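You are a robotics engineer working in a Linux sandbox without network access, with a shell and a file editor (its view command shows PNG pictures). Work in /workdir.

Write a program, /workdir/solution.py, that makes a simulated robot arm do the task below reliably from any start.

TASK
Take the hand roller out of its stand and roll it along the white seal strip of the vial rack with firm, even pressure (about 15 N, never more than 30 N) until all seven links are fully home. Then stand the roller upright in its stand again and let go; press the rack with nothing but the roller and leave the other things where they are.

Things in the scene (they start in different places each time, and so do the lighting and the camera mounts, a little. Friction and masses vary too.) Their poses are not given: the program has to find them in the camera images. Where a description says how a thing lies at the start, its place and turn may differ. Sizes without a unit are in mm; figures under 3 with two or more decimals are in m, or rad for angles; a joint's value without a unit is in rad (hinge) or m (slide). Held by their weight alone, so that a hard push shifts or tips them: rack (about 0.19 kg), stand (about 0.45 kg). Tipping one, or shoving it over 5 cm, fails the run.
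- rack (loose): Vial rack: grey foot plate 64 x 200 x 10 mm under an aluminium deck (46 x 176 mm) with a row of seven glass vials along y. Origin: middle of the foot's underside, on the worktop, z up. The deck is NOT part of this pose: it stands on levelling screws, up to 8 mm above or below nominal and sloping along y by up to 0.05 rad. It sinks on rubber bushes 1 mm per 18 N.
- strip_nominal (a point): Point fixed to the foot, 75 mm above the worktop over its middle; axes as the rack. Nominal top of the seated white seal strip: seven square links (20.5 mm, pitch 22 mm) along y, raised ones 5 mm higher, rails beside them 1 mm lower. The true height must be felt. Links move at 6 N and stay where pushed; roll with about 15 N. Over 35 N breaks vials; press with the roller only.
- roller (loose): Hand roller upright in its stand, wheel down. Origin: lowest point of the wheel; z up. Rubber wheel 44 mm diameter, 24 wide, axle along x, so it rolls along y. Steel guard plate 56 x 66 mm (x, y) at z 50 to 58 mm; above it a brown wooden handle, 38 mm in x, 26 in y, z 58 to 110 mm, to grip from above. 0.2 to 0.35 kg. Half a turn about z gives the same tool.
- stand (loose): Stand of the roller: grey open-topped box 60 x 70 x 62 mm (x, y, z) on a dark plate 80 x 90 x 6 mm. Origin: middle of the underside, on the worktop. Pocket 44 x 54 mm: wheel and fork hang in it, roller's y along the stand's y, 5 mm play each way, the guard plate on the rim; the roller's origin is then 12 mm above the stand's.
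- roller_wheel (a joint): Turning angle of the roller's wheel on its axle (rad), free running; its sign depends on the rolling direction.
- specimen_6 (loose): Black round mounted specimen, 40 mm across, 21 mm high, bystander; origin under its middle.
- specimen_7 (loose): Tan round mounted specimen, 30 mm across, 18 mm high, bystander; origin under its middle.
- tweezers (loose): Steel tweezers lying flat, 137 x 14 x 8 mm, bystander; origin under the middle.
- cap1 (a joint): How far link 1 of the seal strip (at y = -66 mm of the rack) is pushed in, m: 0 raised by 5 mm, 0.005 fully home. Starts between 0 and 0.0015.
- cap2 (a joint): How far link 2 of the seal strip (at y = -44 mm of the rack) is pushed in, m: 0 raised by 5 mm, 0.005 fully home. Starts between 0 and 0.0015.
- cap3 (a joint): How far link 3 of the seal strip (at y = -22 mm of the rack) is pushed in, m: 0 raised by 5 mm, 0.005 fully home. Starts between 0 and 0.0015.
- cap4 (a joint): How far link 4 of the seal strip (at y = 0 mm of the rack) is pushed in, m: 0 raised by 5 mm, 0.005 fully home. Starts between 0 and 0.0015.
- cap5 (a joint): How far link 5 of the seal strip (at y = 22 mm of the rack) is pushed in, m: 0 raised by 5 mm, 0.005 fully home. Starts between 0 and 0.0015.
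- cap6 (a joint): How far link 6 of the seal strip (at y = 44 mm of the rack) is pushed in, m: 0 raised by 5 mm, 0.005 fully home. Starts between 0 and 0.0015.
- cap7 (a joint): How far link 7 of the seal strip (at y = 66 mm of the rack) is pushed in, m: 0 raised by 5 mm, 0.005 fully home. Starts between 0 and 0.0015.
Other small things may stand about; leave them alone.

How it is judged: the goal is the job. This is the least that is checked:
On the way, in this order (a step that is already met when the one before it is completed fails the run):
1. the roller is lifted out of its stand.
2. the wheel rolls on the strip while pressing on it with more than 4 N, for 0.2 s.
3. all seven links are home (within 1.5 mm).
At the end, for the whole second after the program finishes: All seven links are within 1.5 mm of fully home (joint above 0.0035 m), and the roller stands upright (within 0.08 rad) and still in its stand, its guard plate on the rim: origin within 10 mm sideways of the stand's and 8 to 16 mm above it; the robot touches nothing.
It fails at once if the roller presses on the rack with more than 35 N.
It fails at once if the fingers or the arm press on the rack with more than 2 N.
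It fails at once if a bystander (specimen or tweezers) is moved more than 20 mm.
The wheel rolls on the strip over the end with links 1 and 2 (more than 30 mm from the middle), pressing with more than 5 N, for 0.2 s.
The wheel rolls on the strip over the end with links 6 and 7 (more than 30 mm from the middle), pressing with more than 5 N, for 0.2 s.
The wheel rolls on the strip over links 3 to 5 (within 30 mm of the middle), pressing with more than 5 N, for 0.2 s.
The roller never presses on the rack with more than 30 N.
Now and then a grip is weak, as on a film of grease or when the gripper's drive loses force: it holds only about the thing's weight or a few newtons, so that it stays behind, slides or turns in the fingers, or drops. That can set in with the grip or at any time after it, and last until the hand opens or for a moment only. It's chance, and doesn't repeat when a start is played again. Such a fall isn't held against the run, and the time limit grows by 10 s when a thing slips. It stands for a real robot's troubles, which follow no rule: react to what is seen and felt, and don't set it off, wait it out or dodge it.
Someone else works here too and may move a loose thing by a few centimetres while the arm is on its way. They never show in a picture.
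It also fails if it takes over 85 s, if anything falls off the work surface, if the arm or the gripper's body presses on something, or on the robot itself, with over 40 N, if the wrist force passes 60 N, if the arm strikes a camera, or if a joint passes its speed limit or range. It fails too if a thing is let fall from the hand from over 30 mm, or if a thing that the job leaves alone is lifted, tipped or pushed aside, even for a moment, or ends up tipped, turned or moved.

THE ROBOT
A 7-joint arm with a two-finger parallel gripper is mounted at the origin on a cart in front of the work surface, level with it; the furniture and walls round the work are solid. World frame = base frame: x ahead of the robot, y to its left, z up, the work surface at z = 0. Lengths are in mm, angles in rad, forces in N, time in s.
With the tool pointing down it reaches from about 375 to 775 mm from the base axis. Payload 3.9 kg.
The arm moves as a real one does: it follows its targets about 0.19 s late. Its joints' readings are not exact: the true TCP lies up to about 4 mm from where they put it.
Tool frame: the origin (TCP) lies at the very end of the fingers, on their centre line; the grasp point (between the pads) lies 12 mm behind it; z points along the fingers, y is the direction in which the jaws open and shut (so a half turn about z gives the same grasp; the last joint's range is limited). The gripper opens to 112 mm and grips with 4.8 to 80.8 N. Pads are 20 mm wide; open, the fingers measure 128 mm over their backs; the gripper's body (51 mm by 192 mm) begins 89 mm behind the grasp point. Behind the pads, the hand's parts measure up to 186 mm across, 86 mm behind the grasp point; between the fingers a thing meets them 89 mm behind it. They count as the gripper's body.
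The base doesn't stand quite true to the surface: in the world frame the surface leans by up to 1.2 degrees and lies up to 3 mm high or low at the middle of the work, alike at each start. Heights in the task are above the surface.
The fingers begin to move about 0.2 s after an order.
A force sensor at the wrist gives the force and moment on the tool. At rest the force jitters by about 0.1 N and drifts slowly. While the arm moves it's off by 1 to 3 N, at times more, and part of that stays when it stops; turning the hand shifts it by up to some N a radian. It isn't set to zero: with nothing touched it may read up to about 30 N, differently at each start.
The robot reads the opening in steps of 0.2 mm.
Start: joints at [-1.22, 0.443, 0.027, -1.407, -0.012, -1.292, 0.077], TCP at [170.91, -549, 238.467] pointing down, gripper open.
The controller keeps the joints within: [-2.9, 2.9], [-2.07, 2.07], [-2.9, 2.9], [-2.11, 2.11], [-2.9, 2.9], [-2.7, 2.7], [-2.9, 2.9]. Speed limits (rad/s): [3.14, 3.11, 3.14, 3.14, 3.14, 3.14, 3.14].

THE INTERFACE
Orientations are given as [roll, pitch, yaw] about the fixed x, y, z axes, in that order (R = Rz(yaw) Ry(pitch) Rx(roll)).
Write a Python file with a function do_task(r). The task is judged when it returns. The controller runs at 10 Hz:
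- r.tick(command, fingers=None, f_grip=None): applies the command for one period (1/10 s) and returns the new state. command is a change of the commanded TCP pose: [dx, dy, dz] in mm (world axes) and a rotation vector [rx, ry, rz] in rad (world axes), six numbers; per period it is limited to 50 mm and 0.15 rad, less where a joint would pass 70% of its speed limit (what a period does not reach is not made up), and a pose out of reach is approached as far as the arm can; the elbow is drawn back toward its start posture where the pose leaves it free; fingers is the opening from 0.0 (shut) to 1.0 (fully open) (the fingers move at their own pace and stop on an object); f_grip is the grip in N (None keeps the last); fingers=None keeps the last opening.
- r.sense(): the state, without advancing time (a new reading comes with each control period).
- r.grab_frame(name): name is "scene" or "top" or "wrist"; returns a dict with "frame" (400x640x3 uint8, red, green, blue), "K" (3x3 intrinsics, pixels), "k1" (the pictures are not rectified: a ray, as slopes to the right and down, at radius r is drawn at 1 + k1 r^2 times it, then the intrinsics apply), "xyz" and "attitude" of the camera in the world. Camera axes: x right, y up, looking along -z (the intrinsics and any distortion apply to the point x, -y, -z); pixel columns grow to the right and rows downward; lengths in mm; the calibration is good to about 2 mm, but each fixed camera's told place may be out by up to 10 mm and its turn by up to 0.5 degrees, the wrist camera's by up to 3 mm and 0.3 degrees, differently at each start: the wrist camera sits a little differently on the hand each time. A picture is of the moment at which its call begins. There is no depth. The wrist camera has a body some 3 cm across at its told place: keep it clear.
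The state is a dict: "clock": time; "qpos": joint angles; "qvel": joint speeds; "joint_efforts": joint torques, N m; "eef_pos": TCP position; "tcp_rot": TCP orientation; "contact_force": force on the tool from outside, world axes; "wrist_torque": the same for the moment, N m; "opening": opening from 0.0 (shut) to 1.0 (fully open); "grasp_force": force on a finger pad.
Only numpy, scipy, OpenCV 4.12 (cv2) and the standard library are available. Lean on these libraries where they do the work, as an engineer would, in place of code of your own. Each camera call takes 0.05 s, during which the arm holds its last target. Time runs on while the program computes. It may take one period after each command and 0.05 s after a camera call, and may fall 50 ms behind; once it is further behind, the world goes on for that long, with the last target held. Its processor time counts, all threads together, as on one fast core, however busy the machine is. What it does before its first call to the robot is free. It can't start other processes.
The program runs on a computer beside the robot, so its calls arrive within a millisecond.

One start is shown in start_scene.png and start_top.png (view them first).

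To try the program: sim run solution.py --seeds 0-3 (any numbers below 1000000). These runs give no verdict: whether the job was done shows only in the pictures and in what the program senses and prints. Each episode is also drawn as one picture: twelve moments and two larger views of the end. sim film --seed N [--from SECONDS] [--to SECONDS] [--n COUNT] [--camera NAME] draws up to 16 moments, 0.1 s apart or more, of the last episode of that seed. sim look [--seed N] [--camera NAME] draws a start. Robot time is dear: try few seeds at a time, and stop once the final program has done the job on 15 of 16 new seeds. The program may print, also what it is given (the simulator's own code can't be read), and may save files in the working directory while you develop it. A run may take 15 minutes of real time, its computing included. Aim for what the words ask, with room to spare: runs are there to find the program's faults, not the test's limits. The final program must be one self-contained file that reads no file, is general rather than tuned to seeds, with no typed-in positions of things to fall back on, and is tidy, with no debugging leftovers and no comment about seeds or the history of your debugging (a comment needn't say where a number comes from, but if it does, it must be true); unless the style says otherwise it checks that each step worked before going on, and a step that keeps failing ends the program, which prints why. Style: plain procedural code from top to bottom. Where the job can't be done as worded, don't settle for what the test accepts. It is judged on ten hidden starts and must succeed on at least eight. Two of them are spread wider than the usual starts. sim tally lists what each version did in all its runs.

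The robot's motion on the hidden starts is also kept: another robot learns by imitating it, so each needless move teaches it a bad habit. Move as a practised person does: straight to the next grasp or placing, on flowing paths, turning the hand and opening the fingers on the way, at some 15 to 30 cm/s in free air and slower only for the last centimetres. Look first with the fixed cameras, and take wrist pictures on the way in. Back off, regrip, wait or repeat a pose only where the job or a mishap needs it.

```bash
cd /workdir; ls -la; sim --help; nproc; python3 -c "import numpy, scipy, cv2; print(numpy.__version__, scipy.__version__, cv2.__version__)"
```

View /workdir/start_scene.png

View /workdir/start_top.png

```text
total 848
drwxr-xr-x  3 agent agent   4096 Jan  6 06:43 .
drwxr-xr-x 23 root  root    4096 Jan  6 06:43 ..
drwxr-xr-x  2 agent agent   4096 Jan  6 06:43 pics
-rw-r--r--  1 agent agent 420919 Jan  1  1970 start_scene.png
-rw-r--r--  1 agent agent 431061 Jan  1  1970 start_top.png
usage: sim [-h] {run,look,film,tally} ...

positional arguments:
  {run,look,film,tally}

options:
  -h, --help            show this help message and exit
4
2.3.5 1.16.1 4.12.0
```

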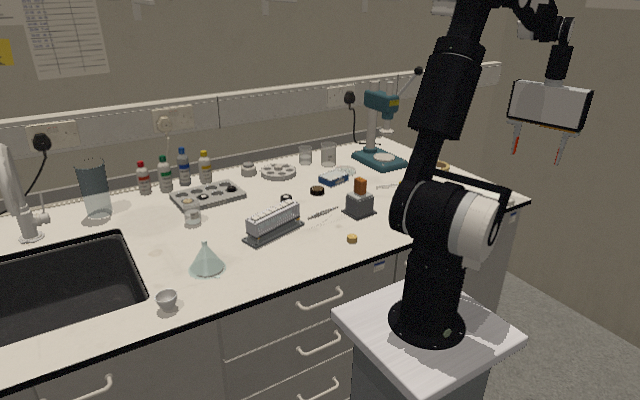

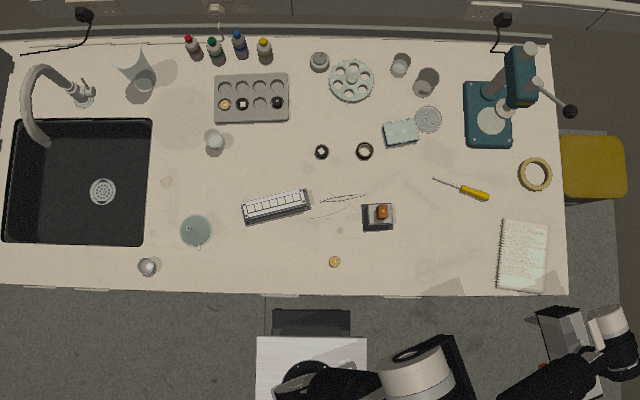

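```bash
cd /workdir; for c in run look film tally; do sim $c --help; done; ls pics; sim look --seed 1; sim look --seed 1 --camera wrist; ls pics
```

```text
usage: sim run [-h] [--seeds SEEDS] [--film] program

positional arguments:
  program

options:
  -h, --help     show this help message and exit
  --seeds SEEDS
  --film
usage: sim look [-h] [--seed SEED] [--camera CAMERA]

options:
  -h, --help       show this help message and exit
  --seed SEED
  --camera CAMERA
usage: sim film [-h] [--seed SEED] [--from START] [--to STOP] [--n N]
                [--camera CAMERA]

options:
  -h, --help       show this help message and exit
  --seed SEED
  --from START
  --to STOP
  --n N
  --camera CAMERA
usage: sim tally [-h] [program]

positional arguments:
  program

options:
  -h, --help  show this help message and exit
picture: /workdir/pics/look_1.png
picture: /workdir/pics/look_2.png
look_1.png
look_2.png
```

```bash
cd /workdir; mkdir -p d; cat > grab.py <<'E'
import numpy as np, pickle, time, os
def do_task(r):
    out={n:r.grab_frame(n) for n in ("scene","top","wrist")}
    out['s']=r.sense()
    k=len([f for f in os.listdir('/workdir/d') if f.startswith('start')])
    pickle.dump(out,open('/workdir/d/start_%d.pkl'%int(time.time()*1000),'wb'))
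    for n in ("scene","top","wrist"):
        print(n,{k:np.round(v,3).tolist() for k,v in out[n].items() if k!='frame'})
    print(out['s'])
E
sim run grab.py --seeds 0-1; ls d; sim tally
```

View /workdir/pics/look_1.png

View /workdir/pics/look_2.png

```text
seed 0: ran (1.45 s)
  peaks (forces smoothed over 0.04 s; joint_speed as a share of its limit): {'wrist_N': 0.02, 'joint_speed': 0.0}
  printed:
    scene {'K': [[444.703, 0.0, 310.576], [0.0, 444.703, 200.972], [0.0, 0.0, 1.0]], 'k1': -0.016, 'xyz': [-542.781, 629.755, 638.209], 'attitude': [1.139, 0.031, -2.141]}
    top {'K': [[466.151, 0.0, 312.302], [0.0, 466.151, 197.549], [0.0, 0.0, 1.0]], 'k1': -0.125, 'xyz': [314.541, 28.497, 1376.844], 'attitude': [0.17, -0.009, -1.571]}
    wrist {'K': [[337.228, 0.0, 312.303], [0.0, 337.228, 194.404], [0.0, 0.0, 1.0]], 'k1': -0.053, 'xyz': [205.495, -615.25, 428.995], 'attitude': [-0.243, -0.0, -2.84]}
    {'clock': 0.15, 'qpos': array([-1.22010263,  0.4435294 ,  0.02752443, -1.40800429, -0.01211028,
           -1.29154438,  0.07703489]), 'qvel': array([-0.00260078,  0.00049228,  0.00105781, -0.00053561,  0.00327466,
            0.00335214, -0.00152741]), 'joint_efforts': array([-3.86575701e-01, -4.28158189e+01, -1.76042993e+00,  1.29359886e+01,
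           -7.65376022e-01, -5.70555399e-02, -3.28926655e-02]), 'eef_pos': array([ 170.88604996, -548.67094778,  237.83458584]), 'tcp_rot': array([-3.14152101e+00,  1.32794387e-03, -1.26892143e+00]), 'contact_force': array([  3.53259735,   6.73903933, -11.2356274 ]), 'wrist_torque': array([ 0.22736011, -0.02075251,  0.0612085 ]), 'grasp_force': 0.0, 'opening': 1.0000089206066012}
seed 1: ran (1.45 s)
  peaks (forces smoothed over 0.04 s; joint_speed as a share of its limit): {'wrist_N': 0.02, 'joint_speed': 0.0}
  printed:
    scene {'K': [[444.703, 0.0, 310.576], [0.0, 444.703, 200.972], [0.0, 0.0, 1.0]], 'k1': -0.016, 'xyz': [-524.861, 649.301, 637.228], 'attitude': [1.142, 0.01, -2.108]}
    top {'K': [[466.151, 0.0, 312.302], [0.0, 466.151, 197.549], [0.0, 0.0, 1.0]], 'k1': -0.125, 'xyz': [309.505, 19.265, 1369.157], 'attitude': [0.146, -0.008, -1.59]}
    wrist {'K': [[337.228, 0.0, 312.303], [0.0, 337.228, 194.404], [0.0, 0.0, 1.0]], 'k1': -0.053, 'xyz': [205.493, -615.25, 428.995], 'attitude': [-0.243, -0.0, -2.84]}
    {'clock': 0.15, 'qpos': array([-1.22009065,  0.44353433,  0.02749404, -1.40799844, -0.01214788,
           -1.29159233,  0.07700131]), 'qvel': array([-0.0006388 , -0.00245622, -0.00182058,  0.00183954, -0.00215957,
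            0.00053732,  0.00155197]), 'joint_efforts': array([-3.85023071e-01, -4.28049331e+01, -1.72333406e+00,  1.28981146e+01,
           -7.43085525e-01, -5.70305699e-02, -5.65112109e-03]), 'eef_pos': array([ 170.85940677, -548.66360636,  237.83698293]), 'tcp_rot': array([-3.14157352e+00,  1.37142742e-03, -1.26889303e+00]), 'contact_force': array([ 1.01524235, -6.48092506, -2.89248693]), 'wrist_torque': array([ 0.01168885, -0.00197703,  0.00928263]), 'grasp_force': 0.0, 'opening': 1.0000089206066012}
2 run
start_1799217853971.pkl
start_1799217857771.pkl
version 1, grab.py: 2 runs, on seeds 0-1; peak wrist force 0 N, highest fall 0 mm, largest shift of a thing to be left alone 0 mm
The program as it stands hasn't run.
```

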